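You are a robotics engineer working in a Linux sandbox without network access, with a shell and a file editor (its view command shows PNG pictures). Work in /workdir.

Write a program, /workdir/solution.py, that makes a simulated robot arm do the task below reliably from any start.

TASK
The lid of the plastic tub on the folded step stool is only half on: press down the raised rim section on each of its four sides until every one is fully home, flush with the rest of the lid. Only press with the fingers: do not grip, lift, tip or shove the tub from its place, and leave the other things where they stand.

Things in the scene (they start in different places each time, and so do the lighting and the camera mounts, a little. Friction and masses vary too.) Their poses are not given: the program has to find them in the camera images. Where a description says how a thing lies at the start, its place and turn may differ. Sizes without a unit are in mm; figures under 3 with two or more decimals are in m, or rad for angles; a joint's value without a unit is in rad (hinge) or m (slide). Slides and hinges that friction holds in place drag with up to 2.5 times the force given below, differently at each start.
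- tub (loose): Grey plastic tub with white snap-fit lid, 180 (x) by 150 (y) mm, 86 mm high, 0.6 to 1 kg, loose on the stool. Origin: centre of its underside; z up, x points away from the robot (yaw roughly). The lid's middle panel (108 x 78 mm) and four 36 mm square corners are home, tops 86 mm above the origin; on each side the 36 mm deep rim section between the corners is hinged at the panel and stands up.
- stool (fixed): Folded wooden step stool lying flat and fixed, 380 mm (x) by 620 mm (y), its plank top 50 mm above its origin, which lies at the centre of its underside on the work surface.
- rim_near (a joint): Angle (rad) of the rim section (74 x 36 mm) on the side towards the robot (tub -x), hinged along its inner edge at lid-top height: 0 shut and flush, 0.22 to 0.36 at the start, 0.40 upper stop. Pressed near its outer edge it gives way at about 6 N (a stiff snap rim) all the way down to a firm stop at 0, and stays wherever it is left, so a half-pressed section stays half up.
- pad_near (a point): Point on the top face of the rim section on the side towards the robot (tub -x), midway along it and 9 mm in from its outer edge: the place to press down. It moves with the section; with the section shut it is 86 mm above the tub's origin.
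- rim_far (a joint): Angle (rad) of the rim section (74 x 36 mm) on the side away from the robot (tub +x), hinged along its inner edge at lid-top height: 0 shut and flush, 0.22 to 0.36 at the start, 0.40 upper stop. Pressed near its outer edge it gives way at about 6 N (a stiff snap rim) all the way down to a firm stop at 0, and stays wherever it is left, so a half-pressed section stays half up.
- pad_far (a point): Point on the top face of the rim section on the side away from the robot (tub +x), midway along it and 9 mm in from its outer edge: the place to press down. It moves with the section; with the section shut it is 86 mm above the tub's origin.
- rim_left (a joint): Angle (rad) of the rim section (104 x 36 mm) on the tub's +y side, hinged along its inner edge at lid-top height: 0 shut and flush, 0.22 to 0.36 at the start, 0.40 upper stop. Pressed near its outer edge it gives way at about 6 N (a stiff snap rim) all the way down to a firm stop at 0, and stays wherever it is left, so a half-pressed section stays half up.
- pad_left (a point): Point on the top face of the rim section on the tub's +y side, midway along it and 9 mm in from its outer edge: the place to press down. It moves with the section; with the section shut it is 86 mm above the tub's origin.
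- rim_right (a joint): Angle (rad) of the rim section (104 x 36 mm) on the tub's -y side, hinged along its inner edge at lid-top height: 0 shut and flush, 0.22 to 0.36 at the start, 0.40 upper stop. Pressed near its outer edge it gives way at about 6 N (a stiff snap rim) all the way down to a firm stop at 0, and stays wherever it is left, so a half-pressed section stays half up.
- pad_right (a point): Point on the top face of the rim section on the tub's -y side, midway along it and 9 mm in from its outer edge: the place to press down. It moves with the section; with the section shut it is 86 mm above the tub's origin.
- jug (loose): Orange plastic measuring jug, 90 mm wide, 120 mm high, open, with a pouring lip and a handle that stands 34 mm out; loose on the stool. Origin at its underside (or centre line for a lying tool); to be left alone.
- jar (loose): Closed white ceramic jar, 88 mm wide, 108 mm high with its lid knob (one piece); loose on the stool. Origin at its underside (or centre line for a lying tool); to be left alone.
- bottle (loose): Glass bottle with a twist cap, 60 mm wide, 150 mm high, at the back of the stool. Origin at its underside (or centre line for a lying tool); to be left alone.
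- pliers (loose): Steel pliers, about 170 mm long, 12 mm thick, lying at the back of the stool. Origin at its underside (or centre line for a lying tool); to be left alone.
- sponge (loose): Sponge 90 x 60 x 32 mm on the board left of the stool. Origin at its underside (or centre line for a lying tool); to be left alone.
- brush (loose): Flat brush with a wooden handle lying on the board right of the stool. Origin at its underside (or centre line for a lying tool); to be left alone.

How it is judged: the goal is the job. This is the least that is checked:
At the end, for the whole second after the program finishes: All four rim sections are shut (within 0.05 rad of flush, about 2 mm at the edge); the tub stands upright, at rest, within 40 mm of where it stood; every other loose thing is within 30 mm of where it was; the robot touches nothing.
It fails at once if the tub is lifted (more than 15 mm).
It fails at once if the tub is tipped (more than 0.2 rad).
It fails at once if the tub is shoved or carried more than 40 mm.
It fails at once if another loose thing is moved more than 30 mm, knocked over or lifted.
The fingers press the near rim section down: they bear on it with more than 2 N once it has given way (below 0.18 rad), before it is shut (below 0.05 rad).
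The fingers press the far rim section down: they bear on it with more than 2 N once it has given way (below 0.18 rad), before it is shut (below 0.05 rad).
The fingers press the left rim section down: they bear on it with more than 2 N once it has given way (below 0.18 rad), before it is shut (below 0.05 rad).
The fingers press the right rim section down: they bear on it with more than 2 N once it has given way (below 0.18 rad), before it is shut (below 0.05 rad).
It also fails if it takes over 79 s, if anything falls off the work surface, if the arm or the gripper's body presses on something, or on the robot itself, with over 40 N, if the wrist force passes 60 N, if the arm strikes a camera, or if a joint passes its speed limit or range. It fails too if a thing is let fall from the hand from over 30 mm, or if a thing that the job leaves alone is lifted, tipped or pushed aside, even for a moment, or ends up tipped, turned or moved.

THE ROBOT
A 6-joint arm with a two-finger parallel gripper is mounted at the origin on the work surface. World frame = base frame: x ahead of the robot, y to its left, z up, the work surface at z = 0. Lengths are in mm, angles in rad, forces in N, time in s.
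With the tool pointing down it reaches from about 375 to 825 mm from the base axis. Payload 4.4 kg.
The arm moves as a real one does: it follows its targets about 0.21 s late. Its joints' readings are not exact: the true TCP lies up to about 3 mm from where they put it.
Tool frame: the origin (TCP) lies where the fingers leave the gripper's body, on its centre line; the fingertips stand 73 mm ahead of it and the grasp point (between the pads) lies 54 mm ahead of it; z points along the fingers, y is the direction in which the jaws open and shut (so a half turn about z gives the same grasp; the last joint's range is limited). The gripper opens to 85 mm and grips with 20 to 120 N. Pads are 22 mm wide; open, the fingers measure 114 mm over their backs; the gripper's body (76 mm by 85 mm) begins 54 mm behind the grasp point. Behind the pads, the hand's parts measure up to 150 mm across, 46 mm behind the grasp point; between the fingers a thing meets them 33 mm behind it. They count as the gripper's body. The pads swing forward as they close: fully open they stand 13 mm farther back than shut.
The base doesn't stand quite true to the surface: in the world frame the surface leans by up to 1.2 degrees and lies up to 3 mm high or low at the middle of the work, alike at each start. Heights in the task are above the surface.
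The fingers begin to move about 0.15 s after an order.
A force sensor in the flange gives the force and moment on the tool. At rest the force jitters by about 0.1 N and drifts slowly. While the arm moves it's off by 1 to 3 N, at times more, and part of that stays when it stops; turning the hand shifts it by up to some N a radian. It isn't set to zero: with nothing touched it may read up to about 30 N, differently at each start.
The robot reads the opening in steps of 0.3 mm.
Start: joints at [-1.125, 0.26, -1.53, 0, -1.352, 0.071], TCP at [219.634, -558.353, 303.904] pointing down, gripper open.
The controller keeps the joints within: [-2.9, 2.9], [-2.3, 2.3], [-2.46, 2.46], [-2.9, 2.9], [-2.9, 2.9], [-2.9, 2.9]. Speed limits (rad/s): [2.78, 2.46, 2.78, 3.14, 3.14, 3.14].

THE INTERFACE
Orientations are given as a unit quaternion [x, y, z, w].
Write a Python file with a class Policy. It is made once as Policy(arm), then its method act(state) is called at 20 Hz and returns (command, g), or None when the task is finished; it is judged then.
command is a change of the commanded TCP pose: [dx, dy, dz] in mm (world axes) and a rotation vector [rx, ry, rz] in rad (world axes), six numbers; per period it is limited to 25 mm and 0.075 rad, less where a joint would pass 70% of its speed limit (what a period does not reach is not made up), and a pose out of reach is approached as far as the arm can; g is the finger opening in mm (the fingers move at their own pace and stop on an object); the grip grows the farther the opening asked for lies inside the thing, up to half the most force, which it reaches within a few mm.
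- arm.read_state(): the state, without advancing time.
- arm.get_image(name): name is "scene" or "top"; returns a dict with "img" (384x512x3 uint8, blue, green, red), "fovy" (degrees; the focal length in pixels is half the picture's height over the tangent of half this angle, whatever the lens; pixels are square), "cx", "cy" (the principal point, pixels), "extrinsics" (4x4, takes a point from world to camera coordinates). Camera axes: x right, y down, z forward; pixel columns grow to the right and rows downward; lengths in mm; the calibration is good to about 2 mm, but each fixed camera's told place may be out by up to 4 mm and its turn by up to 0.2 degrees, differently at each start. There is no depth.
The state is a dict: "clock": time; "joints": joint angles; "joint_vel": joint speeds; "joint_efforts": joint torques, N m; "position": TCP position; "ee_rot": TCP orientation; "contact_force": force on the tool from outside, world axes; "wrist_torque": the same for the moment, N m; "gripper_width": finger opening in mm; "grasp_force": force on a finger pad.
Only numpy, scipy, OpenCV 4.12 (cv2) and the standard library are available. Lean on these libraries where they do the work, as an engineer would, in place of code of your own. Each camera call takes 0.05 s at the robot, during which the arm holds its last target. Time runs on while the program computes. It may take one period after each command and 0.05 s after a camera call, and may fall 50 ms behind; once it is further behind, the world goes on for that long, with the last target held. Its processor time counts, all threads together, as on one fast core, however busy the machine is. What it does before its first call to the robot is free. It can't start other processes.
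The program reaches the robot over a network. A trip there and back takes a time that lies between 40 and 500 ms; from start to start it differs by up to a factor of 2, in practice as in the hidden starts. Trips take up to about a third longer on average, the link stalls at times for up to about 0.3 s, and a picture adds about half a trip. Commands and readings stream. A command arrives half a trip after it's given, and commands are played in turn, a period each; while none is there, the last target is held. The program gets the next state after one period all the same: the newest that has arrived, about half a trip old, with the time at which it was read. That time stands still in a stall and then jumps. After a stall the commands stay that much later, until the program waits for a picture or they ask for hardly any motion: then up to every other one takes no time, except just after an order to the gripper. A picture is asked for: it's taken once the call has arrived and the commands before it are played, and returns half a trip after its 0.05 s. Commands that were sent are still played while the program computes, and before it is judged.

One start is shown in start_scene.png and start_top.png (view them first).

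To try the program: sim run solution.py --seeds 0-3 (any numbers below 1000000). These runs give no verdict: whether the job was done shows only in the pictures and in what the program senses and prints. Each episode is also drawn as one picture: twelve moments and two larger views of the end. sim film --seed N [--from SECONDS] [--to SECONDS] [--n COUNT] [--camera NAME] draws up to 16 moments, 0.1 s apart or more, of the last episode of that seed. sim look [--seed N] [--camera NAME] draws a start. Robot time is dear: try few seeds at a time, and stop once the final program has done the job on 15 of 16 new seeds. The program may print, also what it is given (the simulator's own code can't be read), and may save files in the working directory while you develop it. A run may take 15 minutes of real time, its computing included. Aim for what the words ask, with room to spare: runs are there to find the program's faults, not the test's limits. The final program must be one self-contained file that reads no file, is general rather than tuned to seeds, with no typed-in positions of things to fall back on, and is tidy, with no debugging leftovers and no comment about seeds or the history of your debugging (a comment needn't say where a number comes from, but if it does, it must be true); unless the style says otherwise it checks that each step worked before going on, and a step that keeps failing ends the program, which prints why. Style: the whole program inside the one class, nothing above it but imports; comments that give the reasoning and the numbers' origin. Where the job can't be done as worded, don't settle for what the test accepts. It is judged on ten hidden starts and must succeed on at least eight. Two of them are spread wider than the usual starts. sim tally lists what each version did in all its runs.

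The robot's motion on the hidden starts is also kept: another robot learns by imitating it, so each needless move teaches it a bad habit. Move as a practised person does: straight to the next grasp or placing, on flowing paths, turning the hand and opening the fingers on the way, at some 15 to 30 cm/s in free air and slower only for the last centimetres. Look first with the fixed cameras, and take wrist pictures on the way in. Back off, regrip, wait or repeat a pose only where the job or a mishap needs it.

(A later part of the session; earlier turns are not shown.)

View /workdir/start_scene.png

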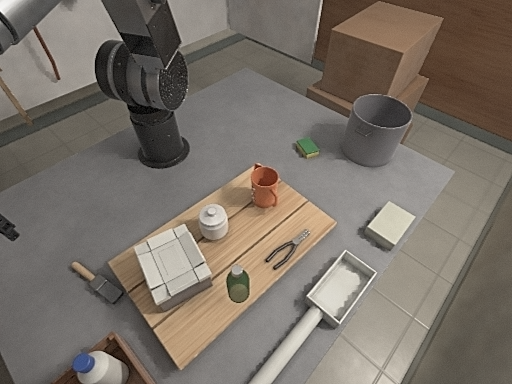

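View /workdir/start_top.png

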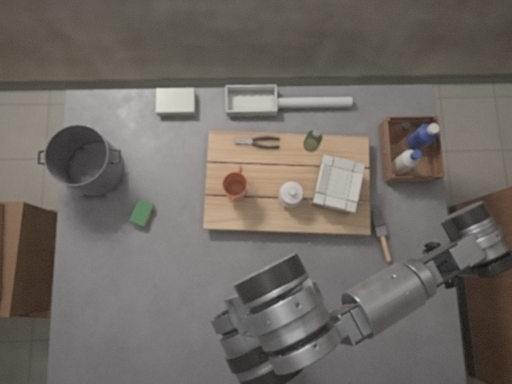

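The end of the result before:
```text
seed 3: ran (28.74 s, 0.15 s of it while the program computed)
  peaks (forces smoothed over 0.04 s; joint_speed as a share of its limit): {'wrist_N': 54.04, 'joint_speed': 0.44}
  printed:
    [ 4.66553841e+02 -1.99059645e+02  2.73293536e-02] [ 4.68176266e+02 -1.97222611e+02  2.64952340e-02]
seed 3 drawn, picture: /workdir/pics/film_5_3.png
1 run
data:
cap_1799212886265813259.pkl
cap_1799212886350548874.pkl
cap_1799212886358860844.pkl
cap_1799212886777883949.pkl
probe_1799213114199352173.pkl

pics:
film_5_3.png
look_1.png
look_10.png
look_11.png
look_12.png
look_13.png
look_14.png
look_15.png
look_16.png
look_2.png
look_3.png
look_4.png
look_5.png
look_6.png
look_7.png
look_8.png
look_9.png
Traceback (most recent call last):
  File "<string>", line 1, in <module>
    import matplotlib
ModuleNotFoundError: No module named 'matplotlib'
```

```bash
cd /workdir; cat > dev/pl.py <<'E'
import pickle,glob,numpy as np
np.set_printoptions(precision=2,suppress=True,linewidth=200)
L=pickle.load(open(sorted(glob.glob('data/probe*'))[-1],'rb'))
for i,(t,p,s) in enumerate(L):
    if t in('hold','up') or (t=='press' and (p[2]<222 or i%4==0)) or i%5==0: print(i,t,'%.2f'%s['clock'],p,s['position'],s['contact_force'],s['wrist_torque'],'%.1f'%s['gripper_width'])
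E
python3 dev/pl.py | cut -c1-150
```

View /workdir/pics/film_5_3.png

```text
0 move 0.00 [ 219.72 -557.95  303.29] [ 219.57 -558.13  303.31] [3.54 0.19 0.74] [-0.01 -0.05  0.03] 85.4
5 move 1.10 [ 224.75 -551.85  302.7 ] [ 219.58 -558.11  303.3 ] [3.56 0.18 1.16] [-0.01 -0.04  0.03] 85.4
10 move 1.36 [ 236.1  -538.1   301.37] [ 219.53 -558.14  303.34] [ 3.64 -0.12  0.62] [-0.   -0.05  0.02] 72.1
15 move 1.60 [ 252.69 -518.01  299.42] [ 223.75 -554.95  304.4 ] [ 2.68 -1.15  0.95] [-0.02 -0.04  0.02] 36.0
20 move 1.86 [ 273.43 -492.89  296.98] [ 234.74 -540.1   302.55] [ 3.29 -1.27  0.16] [-0.   -0.03  0.03] 0.0
25 move 2.12 [ 297.22 -464.09  294.18] [ 251.43 -520.28  300.58] [ 2.44 -1.19  0.75] [-0.02 -0.03  0.03] 0.0
30 move 2.37 [ 322.97 -432.9   291.16] [ 271.58 -495.74  297.92] [ 3.97 -0.1   0.22] [-0.01 -0.04  0.03] 0.0
35 move 2.61 [ 349.59 -400.65  288.03] [ 294.14 -468.45  295.58] [ 3.43 -0.38 -0.52] [-0.01 -0.04  0.03] 0.0
40 move 2.86 [ 375.99 -368.68  284.92] [ 319.48 -437.61  292.62] [ 3.52 -0.99  0.11] [-0.01 -0.04  0.03] 0.0
45 move 3.10 [ 401.09 -338.28  281.97] [ 344.96 -406.58  289.65] [ 1.82 -1.06  0.17] [-0.01 -0.04  0.02] 0.0
50 move 3.35 [ 423.79 -310.79  279.31] [ 371.29 -374.49  286.57] [ 3.28 -0.89 -0.54] [ 0.   -0.03  0.03] 0.0
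55 move 3.62 [ 442.99 -287.53  277.05] [ 398.15 -341.71  283.33] [ 3.18 -0.8  -0.52] [-0.   -0.05  0.02] 0.0
60 move 3.84 [ 457.62 -269.81  275.33] [ 418.97 -316.51  282.23] [ 3.23 -0.53  0.16] [ 0.   -0.03  0.02] 0.0
65 move 4.11 [ 466.58 -258.97  274.28] [ 439.04 -290.12  281.27] [ 3.92 -0.82  0.56] [ 0.   -0.04  0.04] 0.0
70 move 4.35 [ 468.93 -256.12  273.87] [ 452.04 -271.45  274.9 ] [ 2.9  -1.07 -0.34] [ 0.   -0.03  0.03] 0.0
75 move 4.60 [ 468.93 -256.12  269.85] [ 464.59 -260.99  274.02] [ 3.76 -0.48  0.72] [-0.01 -0.05  0.03] 0.0
80 move 4.87 [ 468.93 -256.12  261.7 ] [ 468.51 -256.63  274.53] [3.06 0.24 0.43] [-0.   -0.04  0.03] 0.0
85 move 5.11 [ 468.93 -256.12  251.5 ] [ 470.24 -257.35  272.95] [ 3.59 -1.01  0.38] [-0.   -0.04  0.03] 0.0
90 move 5.36 [ 468.93 -256.12  241.3 ] [ 471.63 -257.7   266.43] [ 4.05 -0.39  0.81] [-0.01 -0.05  0.03] 0.0
95 move 5.60 [ 468.93 -256.12  233.15] [ 469.11 -256.52  254.07] [ 3.85 -0.54  0.25] [-0.01 -0.04  0.04] 0.0
100 move 5.86 [ 468.93 -256.12  229.13] [ 469.12 -256.5   243.56] [ 3.46 -0.64  0.09] [-0.   -0.04  0.03] 0.0
105 wait 6.12 [ 468.93 -256.12  229.  ] [ 468.88 -256.38  234.68] [ 3.59 -0.21  0.6 ] [ 0.   -0.04  0.02] 0.0
110 wait 6.36 [ 468.93 -256.12  229.  ] [ 468.87 -256.38  230.38] [ 3.85 -0.19  0.26] [-0.01 -0.05  0.03] 0.0
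115 wait 6.60 [ 468.93 -256.12  229.  ] [ 469.04 -256.45  229.86] [3.52 0.06 1.18] [-0.01 -0.04  0.03] 0.0
120 press 6.85 [ 468.93 -256.12  228.4 ] [ 469.01 -256.43  229.75] [ 3.39 -0.02  0.84] [-0.01 -0.04  0.03] 0.0
124 press 7.06 [ 468.93 -256.12  227.6 ] [ 469.   -256.44  229.72] [3.66 0.01 1.08] [-0.01 -0.04  0.03] 0.0
125 press 7.12 [ 468.93 -256.12  227.4 ] [ 468.98 -256.44  229.74] [3.49 0.16 0.99] [-0.01 -0.06  0.03] 0.0
128 press 7.25 [ 468.93 -256.12  226.8 ] [ 469.01 -256.46  229.67] [ 3.92 -0.14  0.8 ] [-0.01 -0.05  0.03] 0.0
130 press 7.32 [ 468.93 -256.12  226.4 ] [ 469.06 -256.46  229.57] [3.33 0.02 0.76] [-0.01 -0.05  0.03] 0.0
132 press 7.44 [ 468.93 -256.12  226.  ] [ 468.95 -256.41  228.81] [ 3.11 -0.16  0.43] [-0.   -0.03  0.02] 0.0
135 press 7.62 [ 468.93 -256.12  225.4 ] [ 468.87 -256.37  227.78] [ 3.67 -0.55  0.55] [-0.01 -0.03  0.03] 0.0
136 press 7.67 [ 468.93 -256.12  225.2 ] [ 468.9  -256.38  227.69] [ 3.74 -0.31  0.65] [-0.   -0.05  0.04] 0.0
140 press 7.87 [ 468.93 -256.12  224.4 ] [ 469.   -256.42  227.35] [ 3.88 -0.57  0.57] [-0.01 -0.04  0.03] 0.0
144 press 8.07 [ 468.93 -256.12  223.6 ] [ 469.05 -256.46  226.81] [ 3.85 -0.39  0.65] [-0.01 -0.05  0.03] 0.0
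145 press 8.11 [ 468.93 -256.12  223.4 ] [ 469.01 -256.43  226.52] [ 3.77 -0.64  0.97] [-0.01 -0.04  0.03] 0.0
148 press 8.26 [ 468.93 -256.12  222.8 ] [ 468.91 -256.39  225.48] [ 3.04 -0.24  0.44] [-0.01 -0.05  0.03] 0.0
150 press 8.37 [ 468.93 -256.12  222.4 ] [ 468.9  -256.37  225.  ] [ 3.52 -0.82  0.41] [-0.01 -0.04  0.04] 0.0
152 press 8.47 [ 468.93 -256.12  222.  ] [ 468.97 -256.4   224.8 ] [ 3.56 -0.68  0.34] [-0.01 -0.05  0.03] 0.0
153 press 8.52 [ 468.93 -256.12  221.8 ] [ 468.98 -256.41  224.68] [ 3.72 -0.4   0.22] [-0.02 -0.05  0.02] 0.0
154 press 8.57 [ 468.93 -256.12  221.6 ] [ 468.99 -256.43  224.55] [ 3.6  -0.38 -0.12] [-0.01 -0.04  0.03] 0.0
155 press 8.61 [ 468.93 -256.12  221.4 ] [ 469.01 -256.44  224.44] [ 3.84 -0.45 -0.25] [-0.01 -0.04  0.03] 0.0
156 press 8.65 [ 468.93 -256.12  221.2 ] [ 469.   -256.44  224.27] [ 3.76 -0.26  0.32] [-0.01 -0.05  0.03] 0.0
157 press 8.72 [ 468.93 -256.12  221.  ] [ 468.98 -256.42  223.98] [3.17 0.02 0.2 ] [ 0.   -0.04  0.03] 0.0
158 press 8.75 [ 468.93 -256.12  220.8 ] [ 469.01 -256.43  223.84] [3.54 0.01 0.18] [ 0.01 -0.04  0.02] 0.0
159 press 8.81 [ 468.93 -256.12  220.6 ] [ 468.95 -256.41  223.53] [ 3.68 -0.4   0.19] [-0.   -0.03  0.04] 0.0
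160 press 8.86 [ 468.93 -256.12  220.4 ] [ 468.96 -256.41  223.32] [ 3.71 -0.27  0.01] [-0.01 -0.04  0.03] 0.0
161 press 8.88 [ 468.93 -256.12  220.2 ] [ 468.97 -256.4   223.25] [ 3.35 -0.39  0.27] [-0.   -0.04  0.04] 0.0
162 press 8.96 [ 468.93 -256.12  220.  ] [ 468.97 -256.39  222.89] [ 3.74 -0.04  0.29] [-0.   -0.04  0.03] 0.0
163 press 9.01 [ 468.93 -256.12  219.8 ] [ 468.98 -256.38  222.69] [ 3.78 -0.13  0.13] [-0.   -0.05  0.04] 0.0
164 press 9.07 [ 468.93 -256.12  219.6 ] [ 468.97 -256.42  222.47] [3.75 0.4  0.18] [-0.   -0.05  0.03] 0.0
165 press 9.10 [ 468.93 -256.12  219.4 ] [ 468.94 -256.41  222.31] [3.87 0.14 0.34] [ 0.   -0.05  0.03] 0.0
166 press 9.17 [ 468.93 -256.12  219.2 ] [ 468.98 -256.41  222.09] [ 3.57 -0.1   0.47] [-0.   -0.05  0.03] 0.0
167 press 9.22 [ 468.93 -256.12  219.  ] [ 468.99 -256.44  221.92] [ 3.09 -0.05  0.35] [-0.01 -0.04  0.03] 0.0
168 press 9.27 [ 468.93 -256.12  218.8 ] [ 468.96 -256.42  221.71] [ 3.11 -0.25  0.49] [-0.01 -0.04  0.02] 0.0
169 press 9.32 [ 468.93 -256.12  218.6 ] [ 468.95 -256.41  221.49] [ 3.21 -0.38  0.29] [ 0.   -0.03  0.03] 0.0
170 press 9.37 [ 468.93 -256.12  218.4 ] [ 468.97 -256.4   221.29] [ 2.93 -0.13  0.34] [-0.   -0.04  0.03] 0.0
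171 press 9.42 [ 468.93 -256.12  218.2 ] [ 468.96 -256.42  221.1 ] [ 3.06 -0.24  0.35] [ 0.   -0.03  0.02] 0.0
172 press 9.47 [ 468.93 -256.12  218.  ] [ 468.95 -256.43  220.89] [ 3.09 -0.31  0.52] [-0.01 -0.04  0.02] 0.0
173 press 9.52 [ 468.93 -256.12  217.8 ] [ 468.95 -256.4   220.68] [ 3.36 -0.29  0.42] [-0.01 -0.03  0.02] 0.0
174 press 9.57 [ 468.93 -256.12  217.6 ] [ 468.95 -256.42  220.48] [ 3.64 -0.49  0.86] [-0.   -0.04  0.03] 0.0
175 press 9.62 [ 468.93 -256.12  217.4 ] [ 468.98 -256.4   220.28] [ 3.47 -0.47  0.75] [-0.01 -0.04  0.04] 0.0
176 press 9.66 [ 468.93 -256.12  217.2 ] [ 468.96 -256.41  220.11] [ 3.61 -0.18  0.6 ] [-0.01 -0.04  0.03] 0.0
177 press 9.72 [ 468.93 -256.12  217.  ] [ 468.96 -256.39  219.86] [ 3.65 -0.32  0.79] [-0.01 -0.05  0.03] 0.0
178 press 9.76 [ 468.93 -256.12  216.8 ] [ 468.96 -256.42  219.72] [ 3.68 -0.34  0.94] [-0.01 -0.04  0.03] 0.0
179 press 9.81 [ 468.93 -256.12  216.6 ] [ 468.97 -256.39  219.51] [ 3.49 -0.44  0.44] [-0.01 -0.05  0.04] 0.0
180 press 9.86 [ 468.93 -256.12  216.4 ] [ 468.94 -256.43  219.31] [ 3.14 -0.3   0.46] [-0.01 -0.04  0.03] 0.0
181 press 9.90 [ 468.93 -256.12  216.2 ] [ 468.97 -256.43  219.15] [ 3.5  -0.42  0.85] [-0.01 -0.05  0.03] 0.0
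182 press 9.95 [ 468.93 -256.12  216.  ] [ 468.98 -256.43  218.97] [ 3.65 -0.47  0.98] [-0.01 -0.05  0.04] 0.0
183 press 10.00 [ 468.93 -256.12  215.8 ] [ 468.96 -256.43  218.74] [ 3.47 -0.33  0.58] [-0.01 -0.04  0.03] 0.0
184 press 10.07 [ 468.93 -256.12  215.6 ] [ 468.96 -256.4   218.48] [3.73 0.18 0.56] [-0.01 -0.05  0.03] 0.0
185 press 10.11 [ 468.93 -256.12  215.4 ] [ 468.96 -256.42  218.34] [3.65 0.12 0.36] [-0.01 -0.04  0.03] 0.0
186 press 10.15 [ 468.93 -256.12  215.2 ] [ 468.95 -256.42  218.14] [ 3.66 -0.33  0.53] [-0.   -0.04  0.03] 0.0
187 press 10.19 [ 468.93 -256.12  215.  ] [ 468.97 -256.42  218.  ] [ 3.6  -0.15  0.64] [-0.02 -0.05  0.03] 0.0
188 press 10.25 [ 468.93 -256.12  214.8 ] [ 468.98 -256.4   217.74] [ 3.42 -0.63  0.25] [-0.01 -0.04  0.03] 0.0
189 press 10.32 [ 468.93 -256.12  214.6 ] [ 468.96 -256.4   217.49] [ 3.41 -0.58  0.32] [-0.01 -0.05  0.03] 0.0
190 press 10.35 [ 468.93 -256.12  214.4 ] [ 468.95 -256.41  217.35] [ 3.32 -0.68  0.36] [-0.01 -0.05  0.03] 0.0
191 press 10.42 [ 468.93 -256.12  214.2 ] [ 468.96 -256.44  217.09] [ 2.94 -0.57  0.32] [ 0.   -0.05  0.03] 0.0
192 press 10.47 [ 468.93 -256.12  214.  ] [ 468.99 -256.42  216.92] [ 2.91 -0.25  0.33] [-0.   -0.04  0.02] 0.0
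193 press 10.52 [ 468.93 -256.12  213.8 ] [ 468.97 -256.41  216.7 ] [ 3.03 -0.51  0.58] [-0.01 -0.03  0.03] 0.0
194 press 10.55 [ 468.93 -256.12  213.6 ] [ 468.99 -256.41  216.57] [ 3.2  -0.19  0.4 ] [-0.01 -0.04  0.03] 0.0
195 press 10.61 [ 468.93 -256.12  213.4 ] [ 468.98 -256.38  216.31] [ 3.51 -0.2   0.36] [-0.   -0.04  0.03] 0.0
196 press 10.66 [ 468.93 -256.12  213.2 ] [ 468.96 -256.41  216.13] [ 3.42 -0.35  0.41] [ 0.   -0.04  0.03] 0.0
197 press 10.72 [ 468.93 -256.12  213.  ] [ 468.99 -256.41  215.92] [ 3.68 -0.69 -0.09] [-0.01 -0.04  0.03] 0.0
198 press 10.77 [ 468.93 -256.12  212.8 ] [ 468.95 -256.42  215.68] [ 3.62 -0.48  0.22] [-0.01 -0.04  0.03] 0.0
199 press 10.82 [ 468.93 -256.12  212.6 ] [ 468.97 -256.42  215.5 ] [ 3.73 -0.35  0.56] [-0.01 -0.05  0.04] 0.0
200 press 10.85 [ 468.93 -256.12  212.4 ] [ 468.97 -256.44  215.37] [ 3.76 -0.3   0.35] [-0.01 -0.03  0.02] 0.0
201 press 10.92 [ 468.93 -256.12  212.2 ] [ 468.99 -256.42  215.09] [ 3.24 -0.58  0.58] [-0.01 -0.05  0.03] 0.0
202 press 10.97 [ 468.93 -256.12  212.  ] [ 468.98 -256.41  214.89] [ 3.52 -0.12  0.49] [ 0.   -0.04  0.02] 0.0
203 press 10.99 [ 468.93 -256.12  211.8 ] [ 468.98 -256.41  214.8 ] [ 3.62 -0.25  0.42] [-0.01 -0.04  0.03] 0.0
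204 press 11.03 [ 468.93 -256.12  211.6 ] [ 468.97 -256.42  214.62] [ 3.47 -0.3   0.49] [-0.   -0.04  0.03] 0.0
205 press 11.08 [ 468.93 -256.12  211.4 ] [ 468.96 -256.43  214.44] [ 3.96 -0.07  0.14] [-0.01 -0.04  0.03] 0.0
206 press 11.08 [ 468.93 -256.12  211.2 ] [ 468.96 -256.43  214.44] [ 3.96 -0.07  0.14] [-0.01 -0.04  0.03] 0.0
207 press 11.22 [ 468.93 -256.12  211.  ] [ 468.99 -256.43  213.89] [ 3.54 -0.51  0.29] [-0.   -0.05  0.02] 0.0
208 press 11.26 [ 468.93 -256.12  210.8 ] [ 468.97 -256.42  213.72] [ 3.57 -0.43  0.26] [-0.01 -0.04  0.03] 0.0
209 press 11.28 [ 468.93 -256.12  210.6 ] [ 468.96 -256.41  213.63] [ 3.55 -0.48 -0.09] [-0.01 -0.05  0.03] 0.0
210 press 11.37 [ 468.93 -256.12  210.4 ] [ 468.96 -256.42  213.27] [ 3.53 -0.05  0.59] [-0.01 -0.05  0.02] 0.0
211 press 11.42 [ 468.93 -256.12  210.2 ] [ 468.97 -256.42  213.1 ] [ 3.53 -0.59  0.22] [-0.01 -0.04  0.03] 0.0
212 press 11.47 [ 468.93 -256.12  210.  ] [ 468.95 -256.38  212.85] [ 3.21 -0.05 -0.03] [ 0.   -0.04  0.02] 0.0
213 press 11.52 [ 468.93 -256.12  209.8 ] [ 468.96 -256.4   212.68] [ 3.54 -0.12 -0.24] [ 0.   -0.04  0.03] 0.0
214 press 11.56 [ 468.93 -256.12  209.6 ] [ 468.96 -256.44  212.53] [ 3.36 -0.32 -0.18] [-0.   -0.03  0.03] 0.0
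215 press 11.62 [ 468.93 -256.12  209.4 ] [ 468.96 -256.42  212.28] [ 3.33 -0.44  0.42] [-0.   -0.05  0.03] 0.0
216 press 11.65 [ 468.93 -256.12  209.2 ] [ 468.96 -256.42  212.16] [ 3.38 -0.2   0.24] [-0.   -0.05  0.03] 0.0
217 press 11.71 [ 468.93 -256.12  209.  ] [ 468.97 -256.41  211.93] [3.12 0.18 0.42] [-0.01 -0.04  0.03] 0.0
218 press 11.77 [ 468.93 -256.12  208.8 ] [ 468.96 -256.42  211.69] [ 3.25 -0.68  0.19] [-0.   -0.03  0.02] 0.0
219 press 11.80 [ 468.93 -256.12  208.6 ] [ 468.97 -256.43  211.56] [ 3.14 -0.24  0.05] [ 0.   -0.04  0.02] 0.0
220 press 11.86 [ 468.93 -256.12  208.4 ] [ 468.96 -256.4   211.31] [ 3.47 -0.4  -0.19] [-0.   -0.04  0.02] 0.0
221 press 11.91 [ 468.93 -256.12  208.2 ] [ 468.96 -256.42  211.12] [ 3.75 -0.32 -0.15] [-0.   -0.05  0.03] 0.0
222 press 11.96 [ 468.93 -256.12  208.  ] [ 469.   -256.43  210.96] [3.55 0.03 2.01] [-0.04 -0.02  0.03] 0.0
223 press 12.02 [ 468.93 -256.12  207.8 ] [ 469.01 -256.44  210.8 ] [ 2.7  -0.02  5.61] [-0.01  0.09  0.03] 0.0
224 press 12.06 [ 468.93 -256.12  207.6 ] [ 469.04 -256.45  210.73] [2.21 0.27 7.52] [0.04 0.2  0.03] 0.0
225 press 12.10 [ 468.93 -256.12  207.4 ] [ 469.07 -256.47  210.7 ] [1.54 0.34 8.5 ] [0.08 0.29 0.02] 0.0
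226 press 12.17 [ 468.93 -256.12  207.2 ] [ 469.1  -256.52  210.6 ] [1.58 0.06 8.05] [0.04 0.39 0.01] 0.0
227 press 12.22 [ 468.93 -256.12  207.  ] [ 469.11 -256.48  210.39] [ 0.8  -0.32  8.36] [-0.08  0.43  0.01] 0.0
228 press 12.26 [ 468.93 -256.12  206.8 ] [ 469.12 -256.51  210.28] [ 1.35 -0.88  9.  ] [-0.2   0.45  0.01] 0.0
229 press 12.30 [ 468.93 -256.12  206.6 ] [ 469.15 -256.51  210.12] [ 0.77 -1.53  8.83] [-0.31  0.47  0.01] 0.0
230 press 12.37 [ 468.93 -256.12  206.4 ] [ 469.18 -256.52  209.86] [ 0.52 -2.81  9.23] [-0.51  0.53  0.01] 0.0
231 press 12.42 [ 468.93 -256.12  206.2 ] [ 469.15 -256.56  209.65] [ 0.57 -3.27  9.3 ] [-0.66  0.57  0.01] 0.0
232 press 12.43 [ 468.93 -256.12  206.  ] [ 469.18 -256.55  209.64] [ 0.34 -3.9   9.44] [-0.68  0.58  0.01] 0.0
233 press 12.50 [ 468.93 -256.12  205.8 ] [ 469.2  -256.59  209.36] [-0.13 -4.38  9.55] [-0.87  0.66 -0.01] 0.0
234 press 12.57 [ 468.93 -256.12  205.6 ] [ 469.21 -256.59  209.1 ] [ 0.59 -3.77  9.44] [-0.8   0.54  0.01] 0.0
235 press 12.62 [ 468.93 -256.12  205.4 ] [ 469.26 -256.61  208.93] [ 0.57 -4.42  9.23] [-0.92  0.59  0.  ] 0.0
236 press 12.67 [ 468.93 -256.12  205.2 ] [ 469.3  -256.59  208.74] [ 0.49 -4.41  9.26] [-0.9   0.51  0.01] 0.0
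237 press 12.69 [ 468.93 -256.12  205.  ] [ 469.29 -256.57  208.62] [ 0.5  -4.06  9.33] [-0.86  0.5   0.  ] 0.0
238 press 12.77 [ 468.93 -256.12  204.8 ] [ 469.33 -256.63  208.39] [ 0.36 -5.29  9.65] [-1.05  0.54 -0.01] 0.0
239 press 12.82 [ 468.93 -256.12  204.6 ] [ 469.33 -256.62  208.14] [ 0.79 -4.29  9.18] [-0.89  0.45  0.  ] 0.0
240 press 12.87 [ 468.93 -256.12  204.4 ] [ 469.33 -256.61  207.95] [ 0.43 -4.99  9.53] [-1.01  0.47  0.01] 0.0
241 press 12.92 [ 468.93 -256.12  204.2 ] [ 469.35 -256.66  207.78] [ 1.14 -4.95  9.29] [-1.04  0.46  0.  ] 0.0
242 press 12.97 [ 468.93 -256.12  204.  ] [ 469.39 -256.65  207.57] [ 1.1  -4.78  8.75] [-0.97  0.41  0.01] 0.0
243 press 12.99 [ 468.93 -256.12  203.8 ] [ 469.38 -256.67  207.49] [ 1.03 -4.9   8.88] [-1.02  0.42  0.01] 0.0
244 press 13.06 [ 468.93 -256.12  203.6 ] [ 469.42 -256.67  207.22] [ 1.31 -4.66  8.88] [-0.96  0.34  0.01] 0.0
245 press 13.09 [ 468.93 -256.12  203.4 ] [ 469.42 -256.67  207.1 ] [ 1.35 -4.62  9.03] [-0.96  0.34  0.  ] 0.0
246 press 13.17 [ 468.93 -256.12  203.2 ] [ 469.44 -256.71  206.82] [ 0.98 -5.49  9.34] [-1.13  0.38 -0.  ] 0.0
247 press 13.21 [ 468.93 -256.12  203.  ] [ 469.46 -256.67  206.63] [ 1.64 -4.25  9.29] [-0.95  0.28  0.01] -0.0
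248 press 13.24 [ 468.93 -256.12  202.8 ] [ 469.45 -256.66  206.5 ] [ 1.48 -5.09  9.01] [-1.02  0.3   0.01] -0.0
249 press 13.31 [ 468.93 -256.12  202.6 ] [ 469.49 -256.68  206.25] [ 1.26 -5.39  9.19] [-1.14  0.33  0.01] 0.0
250 press 13.33 [ 468.93 -256.12  202.4 ] [ 469.47 -256.69  206.16] [ 1.   -5.83  8.97] [-1.18  0.35  0.01] 0.0
< truncated lines 137-217 >
...4] [ 0.   -0.02  0.01] 0.0
391 press 20.40 [ 394.39 -200.11  220.  ] [ 394.63 -199.81  222.67] [1.88 0.41 0.33] [-0.   -0.03  0.01] 0.0
392 press 20.46 [ 394.39 -200.11  219.8 ] [ 394.67 -199.81  222.48] [ 2.47  0.32 -0.12] [-0.   -0.03  0.01] 0.0
393 press 20.51 [ 394.39 -200.11  219.6 ] [ 394.66 -199.84  222.29] [1.86 0.28 0.81] [-0.   -0.03  0.01] 0.0
394 press 20.57 [ 394.39 -200.11  219.4 ] [ 394.64 -199.85  222.05] [2.47 0.2  0.42] [-0.   -0.04  0.01] 0.0
395 press 20.62 [ 394.39 -200.11  219.2 ] [ 394.65 -199.84  221.89] [2.44 0.25 0.18] [ 0.   -0.04 -0.  ] 0.0
396 press 20.66 [ 394.39 -200.11  219.  ] [ 394.66 -199.84  221.7 ] [ 2.14 -0.04  0.24] [ 0.   -0.03  0.01] 0.0
397 press 20.70 [ 394.39 -200.11  218.8 ] [ 394.66 -199.86  221.55] [1.99 0.05 0.67] [-0.01 -0.03  0.  ] 0.0
398 press 20.75 [ 394.39 -200.11  218.6 ] [ 394.67 -199.85  221.35] [ 1.89 -0.    0.6 ] [-0.   -0.03  0.  ] 0.0
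399 press 20.80 [ 394.39 -200.11  218.4 ] [ 394.65 -199.85  221.13] [2.11 0.27 0.51] [-0.   -0.04  0.  ] 0.0
400 press 20.82 [ 394.39 -200.11  218.2 ] [ 394.64 -199.85  221.02] [2.07 0.33 0.1 ] [ 0.   -0.03  0.  ] 0.0
401 press 20.91 [ 394.39 -200.11  218.  ] [ 394.63 -199.85  220.68] [2.6  0.05 0.22] [ 0.   -0.02  0.01] 0.0
402 press 20.96 [ 394.39 -200.11  217.8 ] [ 394.65 -199.83  220.47] [2.41 0.3  0.58] [-0.01 -0.04 -0.  ] 0.0
403 press 21.00 [ 394.39 -200.11  217.6 ] [ 394.6  -199.98  220.36] [2.57 0.47 0.48] [ 0.   -0.04 -0.  ] 0.0
404 press 21.05 [ 394.39 -200.11  217.4 ] [ 394.53 -200.19  220.19] [ 2.57 -0.01  0.4 ] [ 0.   -0.03  0.01] 0.0
405 press 21.11 [ 394.39 -200.11  217.2 ] [ 394.53 -200.18  219.93] [2.22 0.33 0.53] [-0.01 -0.02  0.  ] 0.0
406 press 21.16 [ 394.39 -200.11  217.  ] [ 394.52 -200.2   219.74] [2.37 0.12 0.49] [-0.   -0.02  0.01] 0.0
407 press 21.20 [ 394.39 -200.11  216.8 ] [ 394.56 -200.18  219.61] [2.75 0.34 0.57] [ 0.   -0.03  0.01] 0.0
408 press 21.26 [ 394.39 -200.11  216.6 ] [ 394.53 -200.19  219.36] [2.15 0.23 0.76] [-0.   -0.04 -0.  ] 0.0
409 press 21.31 [ 394.39 -200.11  216.4 ] [ 394.55 -200.2   219.17] [2.49 0.09 0.97] [-0.01 -0.04  0.  ] 0.0
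410 press 21.37 [ 394.39 -200.11  216.2 ] [ 394.56 -200.2   218.96] [2.56 0.22 0.64] [-0.   -0.03 -0.  ] 0.0
411 press 21.40 [ 394.39 -200.11  216.  ] [ 394.56 -200.2   218.81] [ 2.54 -0.43  0.92] [ 0.   -0.03 -0.  ] 0.0
412 press 21.47 [ 394.39 -200.11  215.8 ] [ 394.56 -200.18  218.55] [2.48 0.3  0.59] [ 0.01 -0.05 -0.  ] 0.0
413 press 21.50 [ 394.39 -200.11  215.6 ] [ 394.56 -200.2   218.41] [ 2.57 -0.01  0.66] [-0.01 -0.03 -0.  ] 0.0
414 press 21.56 [ 394.39 -200.11  215.4 ] [ 394.54 -200.18  218.15] [2.42 0.21 0.72] [-0.   -0.04  0.01] 0.0
415 press 21.62 [ 394.39 -200.11  215.2 ] [ 394.53 -200.18  217.93] [ 2.22 -0.41  0.32] [-0.01 -0.03  0.  ] 0.0
416 press 21.67 [ 394.39 -200.11  215.  ] [ 394.54 -200.17  217.73] [2.44 0.26 0.66] [-0.01 -0.03  0.01] 0.0
417 press 21.70 [ 394.39 -200.11  214.8 ] [ 394.56 -200.2   217.62] [2.67 0.1  0.82] [-0.   -0.04  0.  ] 0.0
418 press 21.77 [ 394.39 -200.11  214.6 ] [ 394.56 -200.17  217.34] [2.54 0.06 1.07] [-0.01 -0.04  0.01] 0.0
419 press 21.81 [ 394.39 -200.11  214.4 ] [ 394.53 -200.19  217.16] [2.66 0.21 1.19] [-0.   -0.04 -0.  ] 0.0
420 press 21.85 [ 394.39 -200.11  214.2 ] [ 394.57 -200.18  217.02] [2.93 0.24 1.07] [ 0.01 -0.04  0.01] 0.0
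421 press 21.91 [ 394.39 -200.11  214.  ] [ 394.56 -200.2   216.77] [2.81 0.44 0.69] [ 0.01 -0.03  0.  ] 0.0
422 press 21.96 [ 394.39 -200.11  213.8 ] [ 394.55 -200.18  216.58] [2.23 0.02 0.5 ] [-0.   -0.04 -0.  ] 0.0
423 press 22.01 [ 394.39 -200.11  213.6 ] [ 394.55 -200.19  216.38] [2.69 0.19 0.9 ] [ 0.   -0.04  0.01] 0.0
424 press 22.04 [ 394.39 -200.11  213.4 ] [ 394.54 -200.18  216.23] [3.03 0.36 0.52] [ 0.   -0.04 -0.  ] 0.0
425 press 22.12 [ 394.39 -200.11  213.2 ] [ 394.52 -200.19  215.91] [ 2.53 -0.15  0.46] [-0.01 -0.03 -0.  ] 0.0
426 press 22.15 [ 394.39 -200.11  213.  ] [ 394.58 -200.21  215.84] [ 2.58 -0.12  0.43] [-0.   -0.04  0.01] 0.0
427 press 22.22 [ 394.39 -200.11  212.8 ] [ 394.54 -200.2   215.52] [ 2.13 -0.03  0.5 ] [-0.01 -0.04  0.  ] 0.0
428 press 22.27 [ 394.39 -200.11  212.6 ] [ 394.57 -200.18  215.33] [2.41 0.44 0.82] [-0.01 -0.04  0.01] 0.0
429 press 22.32 [ 394.39 -200.11  212.4 ] [ 394.52 -200.19  215.13] [2.62 0.31 0.84] [-0.01 -0.03  0.01] 0.0
430 press 22.37 [ 394.39 -200.11  212.2 ] [ 394.53 -200.22  214.93] [2.63 0.39 0.71] [ 0.   -0.04  0.  ] 0.0
431 press 22.41 [ 394.39 -200.11  212.  ] [ 394.54 -200.18  214.76] [2.25 0.39 0.97] [ 0.01 -0.03 -0.  ] 0.0
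432 press 22.46 [ 394.39 -200.11  211.8 ] [ 394.57 -200.21  214.59] [1.92 0.88 0.8 ] [ 0.01 -0.03 -0.  ] 0.0
433 press 22.52 [ 394.39 -200.11  211.6 ] [ 394.56 -200.2   214.35] [2.5  0.04 0.74] [ 0.   -0.03  0.  ] 0.0
434 press 22.56 [ 394.39 -200.11  211.4 ] [ 394.52 -200.22  214.16] [2.4  0.24 0.85] [ 0.   -0.04  0.01] 0.0
435 press 22.62 [ 394.39 -200.11  211.2 ] [ 394.43 -200.38  213.93] [2.54 0.07 0.74] [ 0.01 -0.03  0.  ] 0.0
436 press 22.66 [ 394.39 -200.11  211.  ] [ 394.4  -200.51  213.78] [2.42 0.13 0.66] [ 0.   -0.03  0.  ] 0.0
437 press 22.72 [ 394.39 -200.11  210.8 ] [ 394.33 -200.61  213.53] [2.55 0.22 0.81] [-0.01 -0.04  0.  ] 0.0
438 press 22.75 [ 394.39 -200.11  210.6 ] [ 394.34 -200.62  213.41] [2.74 0.29 0.76] [-0.   -0.04 -0.  ] 0.0
439 press 22.79 [ 394.39 -200.11  210.4 ] [ 394.34 -200.61  213.24] [2.64 0.52 0.8 ] [ 0.   -0.04  0.  ] 0.0
440 press 22.87 [ 394.39 -200.11  210.2 ] [ 394.31 -200.6   212.91] [2.49 0.52 0.22] [ 0.   -0.04  0.  ] 0.0
441 press 22.91 [ 394.39 -200.11  210.  ] [ 394.34 -200.63  212.79] [2.86 0.55 0.5 ] [-0.   -0.04 -0.  ] 0.0
442 press 22.96 [ 394.39 -200.11  209.8 ] [ 394.32 -200.64  212.57] [2.75 0.3  0.89] [-0.   -0.04  0.01] 0.0
443 press 23.02 [ 394.39 -200.11  209.6 ] [ 394.34 -200.62  212.33] [3.29 0.05 0.35] [-0.01 -0.03  0.  ] 0.0
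444 press 23.07 [ 394.39 -200.11  209.4 ] [ 394.33 -200.62  212.13] [3.19 0.47 0.52] [ 0.01 -0.04  0.  ] 0.0
445 press 23.08 [ 394.39 -200.11  209.2 ] [ 394.33 -200.62  212.09] [3.04 0.31 0.61] [-0.   -0.04  0.01] 0.0
446 press 23.16 [ 394.39 -200.11  209.  ] [ 394.3  -200.61  211.74] [2.82 0.38 0.37] [ 0.   -0.04  0.01] 0.0
447 press 23.20 [ 394.39 -200.11  208.8 ] [ 394.34 -200.61  211.61] [3.03 0.55 0.36] [ 0.   -0.05  0.01] 0.0
448 press 23.27 [ 394.39 -200.11  208.6 ] [ 394.32 -200.63  211.35] [2.93 0.54 0.56] [ 0.01 -0.04  0.02] 0.0
449 press 23.31 [ 394.39 -200.11  208.4 ] [ 394.33 -200.64  211.2 ] [3.11 0.48 0.5 ] [ 0.   -0.05  0.01] 0.0
450 press 23.36 [ 394.39 -200.11  208.2 ] [ 394.31 -200.63  210.96] [3.32 0.16 0.59] [ 0.01 -0.04  0.01] 0.0
451 press 23.40 [ 394.39 -200.11  208.  ] [ 394.33 -200.63  210.8 ] [ 3.06 -0.    0.26] [ 0.   -0.03  0.01] 0.0
452 press 23.46 [ 394.39 -200.11  207.8 ] [ 394.34 -200.62  210.6 ] [3.01 0.27 0.6 ] [-0.   -0.03  0.01] 0.0
453 press 23.48 [ 394.39 -200.11  207.6 ] [ 394.34 -200.63  210.52] [2.73 0.49 1.09] [ 0.01 -0.    0.  ] 0.0
454 press 23.56 [ 394.39 -200.11  207.4 ] [ 394.35 -200.65  210.28] [1.55 0.84 6.29] [0.03 0.22 0.01] -0.0
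455 press 23.61 [ 394.39 -200.11  207.2 ] [ 394.36 -200.65  210.18] [0.91 0.4  8.38] [0.08 0.41 0.01] -0.0
456 press 23.64 [ 394.39 -200.11  207.  ] [ 394.39 -200.67  210.14] [0.31 1.11 9.84] [ 0.09  0.52 -0.  ] -0.0
457 press 23.71 [ 394.39 -200.11  206.8 ] [ 394.4  -200.66  210.04] [-1.01  0.83 11.08] [0.12 0.75 0.  ] -0.0
458 press 23.75 [ 394.39 -200.11  206.6 ] [ 394.39 -200.68  209.93] [-1.55  1.02 11.42] [ 0.1   0.85 -0.  ] -0.0
459 press 23.81 [ 394.39 -200.11  206.4 ] [ 394.34 -200.64  209.69] [-2.38  0.68 11.81] [0.03 0.97 0.01] -0.0
460 press 23.84 [ 394.39 -200.11  206.2 ] [ 394.3  -200.64  209.56] [-2.8   0.75 12.09] [-0.    1.03  0.  ] -0.0
461 press 23.91 [ 394.39 -200.11  206.  ] [ 394.22 -200.63  209.26] [-3.12  0.03 12.06] [-0.11  1.14  0.  ] -0.0
462 press 23.96 [ 394.39 -200.11  205.8 ] [ 394.17 -200.59  209.01] [-3.63 -0.55 12.19] [-0.16  1.21  0.01] -0.0
463 press 24.01 [ 394.39 -200.11  205.6 ] [ 394.15 -200.58  208.8 ] [-3.85 -0.74 12.43] [-0.23  1.3   0.01] -0.0
464 press 24.06 [ 394.39 -200.11  205.4 ] [ 394.11 -200.55  208.56] [-4.35 -1.15 12.04] [-0.29  1.39  0.01] -0.0
465 press 24.12 [ 394.39 -200.11  205.2 ] [ 394.12 -200.58  208.32] [-3.71 -0.38 11.54] [-0.15  1.27  0.02] -0.0
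466 press 24.16 [ 394.39 -200.11  205.  ] [ 394.09 -200.56  208.13] [-3.7 -0.6 11.3] [-0.13  1.26  0.01] -0.0
467 press 24.20 [ 394.39 -200.11  204.8 ] [ 394.1  -200.56  207.98] [-3.71 -0.29 11.61] [-0.12  1.25  0.01] -0.0
468 press 24.23 [ 394.39 -200.11  204.6 ] [ 394.1  -200.58  207.84] [-3.92 -0.08 11.63] [-0.13  1.23  0.  ] -0.0
469 press 24.32 [ 394.39 -200.11  204.4 ] [ 394.11 -200.56  207.51] [-3.65 -0.08 11.59] [-0.1   1.24  0.  ] -0.0
470 press 24.35 [ 394.39 -200.11  204.2 ] [ 394.12 -200.57  207.38] [-3.58  0.29 11.54] [-0.09  1.23  0.01] -0.0
471 press 24.42 [ 394.39 -200.11  204.  ] [ 394.1  -200.57  207.1 ] [-3.81  0.08 11.13] [-0.09  1.23  0.01] -0.0
472 press 24.46 [ 394.39 -200.11  203.8 ] [ 394.11 -200.55  206.93] [-3.79  0.18 11.28] [-0.09  1.22  0.01] -0.0
473 press 24.52 [ 394.39 -200.11  203.6 ] [ 394.09 -200.57  206.67] [-3.4  -0.13 11.37] [-0.07  1.22  0.  ] -0.0
474 press 24.56 [ 394.39 -200.11  203.4 ] [ 394.1  -200.56  206.52] [-3.47  0.13 11.17] [-0.07  1.21  0.01] -0.0
475 press 24.62 [ 394.39 -200.11  203.2 ] [ 394.11 -200.55  206.28] [-3.32 -0.01 11.34] [-0.07  1.2   0.  ] -0.0
476 press 24.66 [ 394.39 -200.11  203.  ] [ 394.11 -200.55  206.13] [-3.83  0.11 11.15] [-0.07  1.2   0.01] -0.0
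477 press 24.72 [ 394.39 -200.11  202.8 ] [ 394.1  -200.56  205.89] [-3.31 -0.09 10.84] [-0.07  1.2  -0.  ] -0.0
478 press 24.76 [ 394.39 -200.11  202.6 ] [ 394.08 -200.57  205.69] [-3.79 -0.52 10.95] [-0.08  1.19  0.  ] -0.0
479 press 24.79 [ 394.39 -200.11  202.4 ] [ 394.08 -200.56  205.57] [-3.91 -0.25 10.68] [-0.07  1.19  0.01] -0.0
480 press 24.82 [ 394.39 -200.11  202.2 ] [ 394.06 -200.57  205.4 ] [-3.41 -0.03 10.38] [-0.07  1.18  0.01] -0.0
481 press 24.89 [ 394.39 -200.11  202.  ] [ 394.08 -200.55  205.15] [-3.71 -0.13 10.21] [-0.07  1.19 -0.01] -0.0
482 press 24.93 [ 394.39 -200.11  201.8 ] [ 394.1  -200.55  205.01] [-3.4  -0.08 10.33] [-0.07  1.19  0.01] -0.0
483 press 25.01 [ 394.39 -200.11  201.6 ] [ 394.1  -200.57  204.7 ] [-3.51  0.21 10.86] [-0.06  1.18  0.01] -0.0
484 press 25.07 [ 394.39 -200.11  201.4 ] [ 394.1  -200.56  204.46] [-3.22  0.39 10.67] [-0.05  1.17  0.02] -0.0
485 press 25.12 [ 394.39 -200.11  201.2 ] [ 394.08 -200.55  204.25] [-3.59  0.55 10.33] [-0.05  1.17  0.  ] -0.0
486 press 25.16 [ 394.39 -200.11  201.  ] [ 394.08 -200.53  204.06] [-3.61  0.26 10.32] [-0.06  1.17  0.01] -0.0
487 press 25.21 [ 394.39 -200.11  200.8 ] [ 394.1  -200.54  203.89] [-3.51  0.   10.66] [-0.06  1.16  0.  ] -0.0
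488 press 25.27 [ 394.39 -200.11  200.6 ] [ 394.09 -200.54  203.64] [-3.22  0.27 10.31] [-0.05  1.17  0.01] -0.0
489 press 25.31 [ 394.39 -200.11  200.4 ] [ 394.08 -200.53  203.46] [-3.47 -0.01 10.48] [-0.05  1.17  0.02] -0.0
490 press 25.33 [ 394.39 -200.11  200.2 ] [ 394.07 -200.57  203.36] [-3.32 -0.18 10.89] [-0.06  1.16  0.  ] -0.0
491 press 25.42 [ 394.39 -200.11  200.  ] [ 394.07 -200.59  203.04] [-3.39  0.17 10.45] [-0.05  1.16  0.01] -0.0
492 press 25.45 [ 394.39 -200.11  199.8 ] [ 394.09 -200.54  202.92] [-3.4   0.18 10.78] [-0.05  1.16  0.01] -0.0
493 press 25.52 [ 394.39 -200.11  199.6 ] [ 394.08 -200.55  202.64] [-3.5  -0.   10.83] [-0.05  1.18  0.01] 0.0
494 press 25.56 [ 394.39 -200.11  199.4 ] [ 394.07 -200.54  202.47] [-3.42  0.16 11.18] [-0.04  1.19  0.01] 0.0
495 press 25.62 [ 394.39 -200.11  199.2 ] [ 394.08 -200.55  202.29] [-3.94  0.08 13.42] [-0.01  1.24  0.01] 0.0
496 press 25.67 [ 394.39 -200.11  199.  ] [ 394.09 -200.56  202.15] [-4.64  0.18 15.9 ] [0.04 1.35 0.01] 0.0
497 press 25.72 [ 394.39 -200.11  198.8 ] [ 394.11 -200.56  202.05] [-5.57  0.39 19.21] [0.12 1.51 0.01] 0.0
498 hold 25.76 [ 394.39 -200.11  198.8 ] [ 394.11 -200.59  202.01] [-6.83  1.26 23.01] [0.18 1.67 0.02] 0.0
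499 hold 25.82 [ 394.39 -200.11  198.8 ] [ 394.14 -200.6   201.96] [-7.94  1.41 25.88] [0.27 1.92 0.01] 0.0
500 hold 25.87 [ 394.39 -200.11  198.8 ] [ 394.16 -200.58  201.9 ] [-9.15  1.42 28.87] [0.34 2.15 0.01] 0.0
501 hold 25.92 [ 394.39 -200.11  198.8 ] [ 394.18 -200.61  201.87] [-10.27   2.39  31.66] [0.42 2.36 0.01] 0.0
502 hold 25.97 [ 394.39 -200.11  198.8 ] [ 394.18 -200.62  201.82] [-10.98   2.65  34.24] [0.49 2.56 0.02] 0.0
503 hold 26.01 [ 394.39 -200.11  198.8 ] [ 394.18 -200.61  201.76] [-12.27   2.88  36.68] [0.56 2.73 0.03] 0.0
504 hold 26.07 [ 394.39 -200.11  198.8 ] [ 394.19 -200.63  201.71] [-13.62   3.53  40.73] [0.65 3.   0.03] 0.0
505 hold 26.10 [ 394.39 -200.11  198.8 ] [ 394.23 -200.66  201.7 ] [-14.19   3.92  42.89] [0.7  3.12 0.03] 0.0
506 hold 26.17 [ 394.39 -200.11  198.8 ] [ 394.27 -200.66  201.65] [-15.31   4.4   47.23] [0.79 3.34 0.02] 0.0
507 hold 26.22 [ 394.39 -200.11  198.8 ] [ 394.26 -200.66  201.62] [-16.03   4.5   48.94] [0.84 3.46 0.03] 0.0
508 hold 26.26 [ 394.39 -200.11  198.8 ] [ 394.24 -200.66  201.54] [-16.45   4.75  50.21] [0.86 3.53 0.03] 0.0
509 hold 26.32 [ 394.39 -200.11  198.8 ] [ 394.26 -200.65  201.57] [-16.58   4.58  50.45] [0.88 3.6  0.03] 0.0
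510 hold 26.34 [ 394.39 -200.11  198.8 ] [ 394.26 -200.66  201.59] [-16.88   4.73  50.1 ] [0.88 3.62 0.03] 0.0
511 hold 26.42 [ 394.39 -200.11  198.8 ] [ 394.28 -200.65  201.59] [-17.1    4.84  49.95] [0.89 3.66 0.03] 0.0
512 hold 26.46 [ 394.39 -200.11  198.8 ] [ 394.27 -200.66  201.57] [-17.22   4.74  50.39] [0.89 3.68 0.03] 0.0
513 hold 26.50 [ 394.39 -200.11  198.8 ] [ 394.26 -200.68  201.58] [-17.29   4.89  50.57] [0.89 3.68 0.02] 0.0
514 up 26.57 [ 394.39 -200.11  199.43] [ 394.27 -200.66  201.57] [-17.3    4.83  50.35] [0.9  3.7  0.03] 0.0
515 up 26.61 [ 394.39 -200.11  201.19] [ 394.28 -200.66  201.59] [-17.53   4.81  50.27] [0.91 3.71 0.03] 0.0
516 up 26.67 [ 394.39 -200.11  203.83] [ 394.24 -200.67  201.55] [-17.38   4.57  50.41] [0.92 3.7  0.03] 0.0
517 up 26.72 [ 394.39 -200.11  207.15] [ 394.26 -200.65  201.56] [-17.26   4.97  50.4 ] [0.9  3.71 0.03] 0.0
518 up 26.76 [ 394.39 -200.11  210.91] [ 394.28 -200.68  201.59] [-17.46   4.89  50.26] [0.91 3.71 0.03] 0.0
519 up 26.82 [ 394.39 -200.11  214.9 ] [ 394.26 -200.65  201.57] [-17.28   4.97  50.4 ] [0.9  3.71 0.03] 0.0
520 up 26.87 [ 394.39 -200.11  218.89] [ 394.24 -200.66  201.56] [-17.41   4.77  50.31] [0.91 3.7  0.04] 0.0
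521 up 26.91 [ 394.39 -200.11  222.65] [ 394.25 -200.66  201.55] [-17.29   4.7   50.74] [0.91 3.7  0.03] 0.0
522 up 26.94 [ 394.39 -200.11  225.97] [ 394.25 -200.65  201.55] [-17.28   4.97  50.43] [0.91 3.71 0.03] 0.0
523 up 26.98 [ 394.39 -200.11  228.61] [ 394.29 -200.67  201.59] [-17.27   4.53  50.39] [0.9  3.7  0.03] 0.0
524 up 27.06 [ 394.39 -200.11  230.37] [ 394.28 -200.69  201.6 ] [-17.31   4.77  50.28] [0.9  3.71 0.04] 0.0
525 up 27.09 [ 394.39 -200.11  231.  ] [ 394.26 -200.64  201.56] [-17.56   5.03  50.4 ] [0.9  3.71 0.03] 0.0
```

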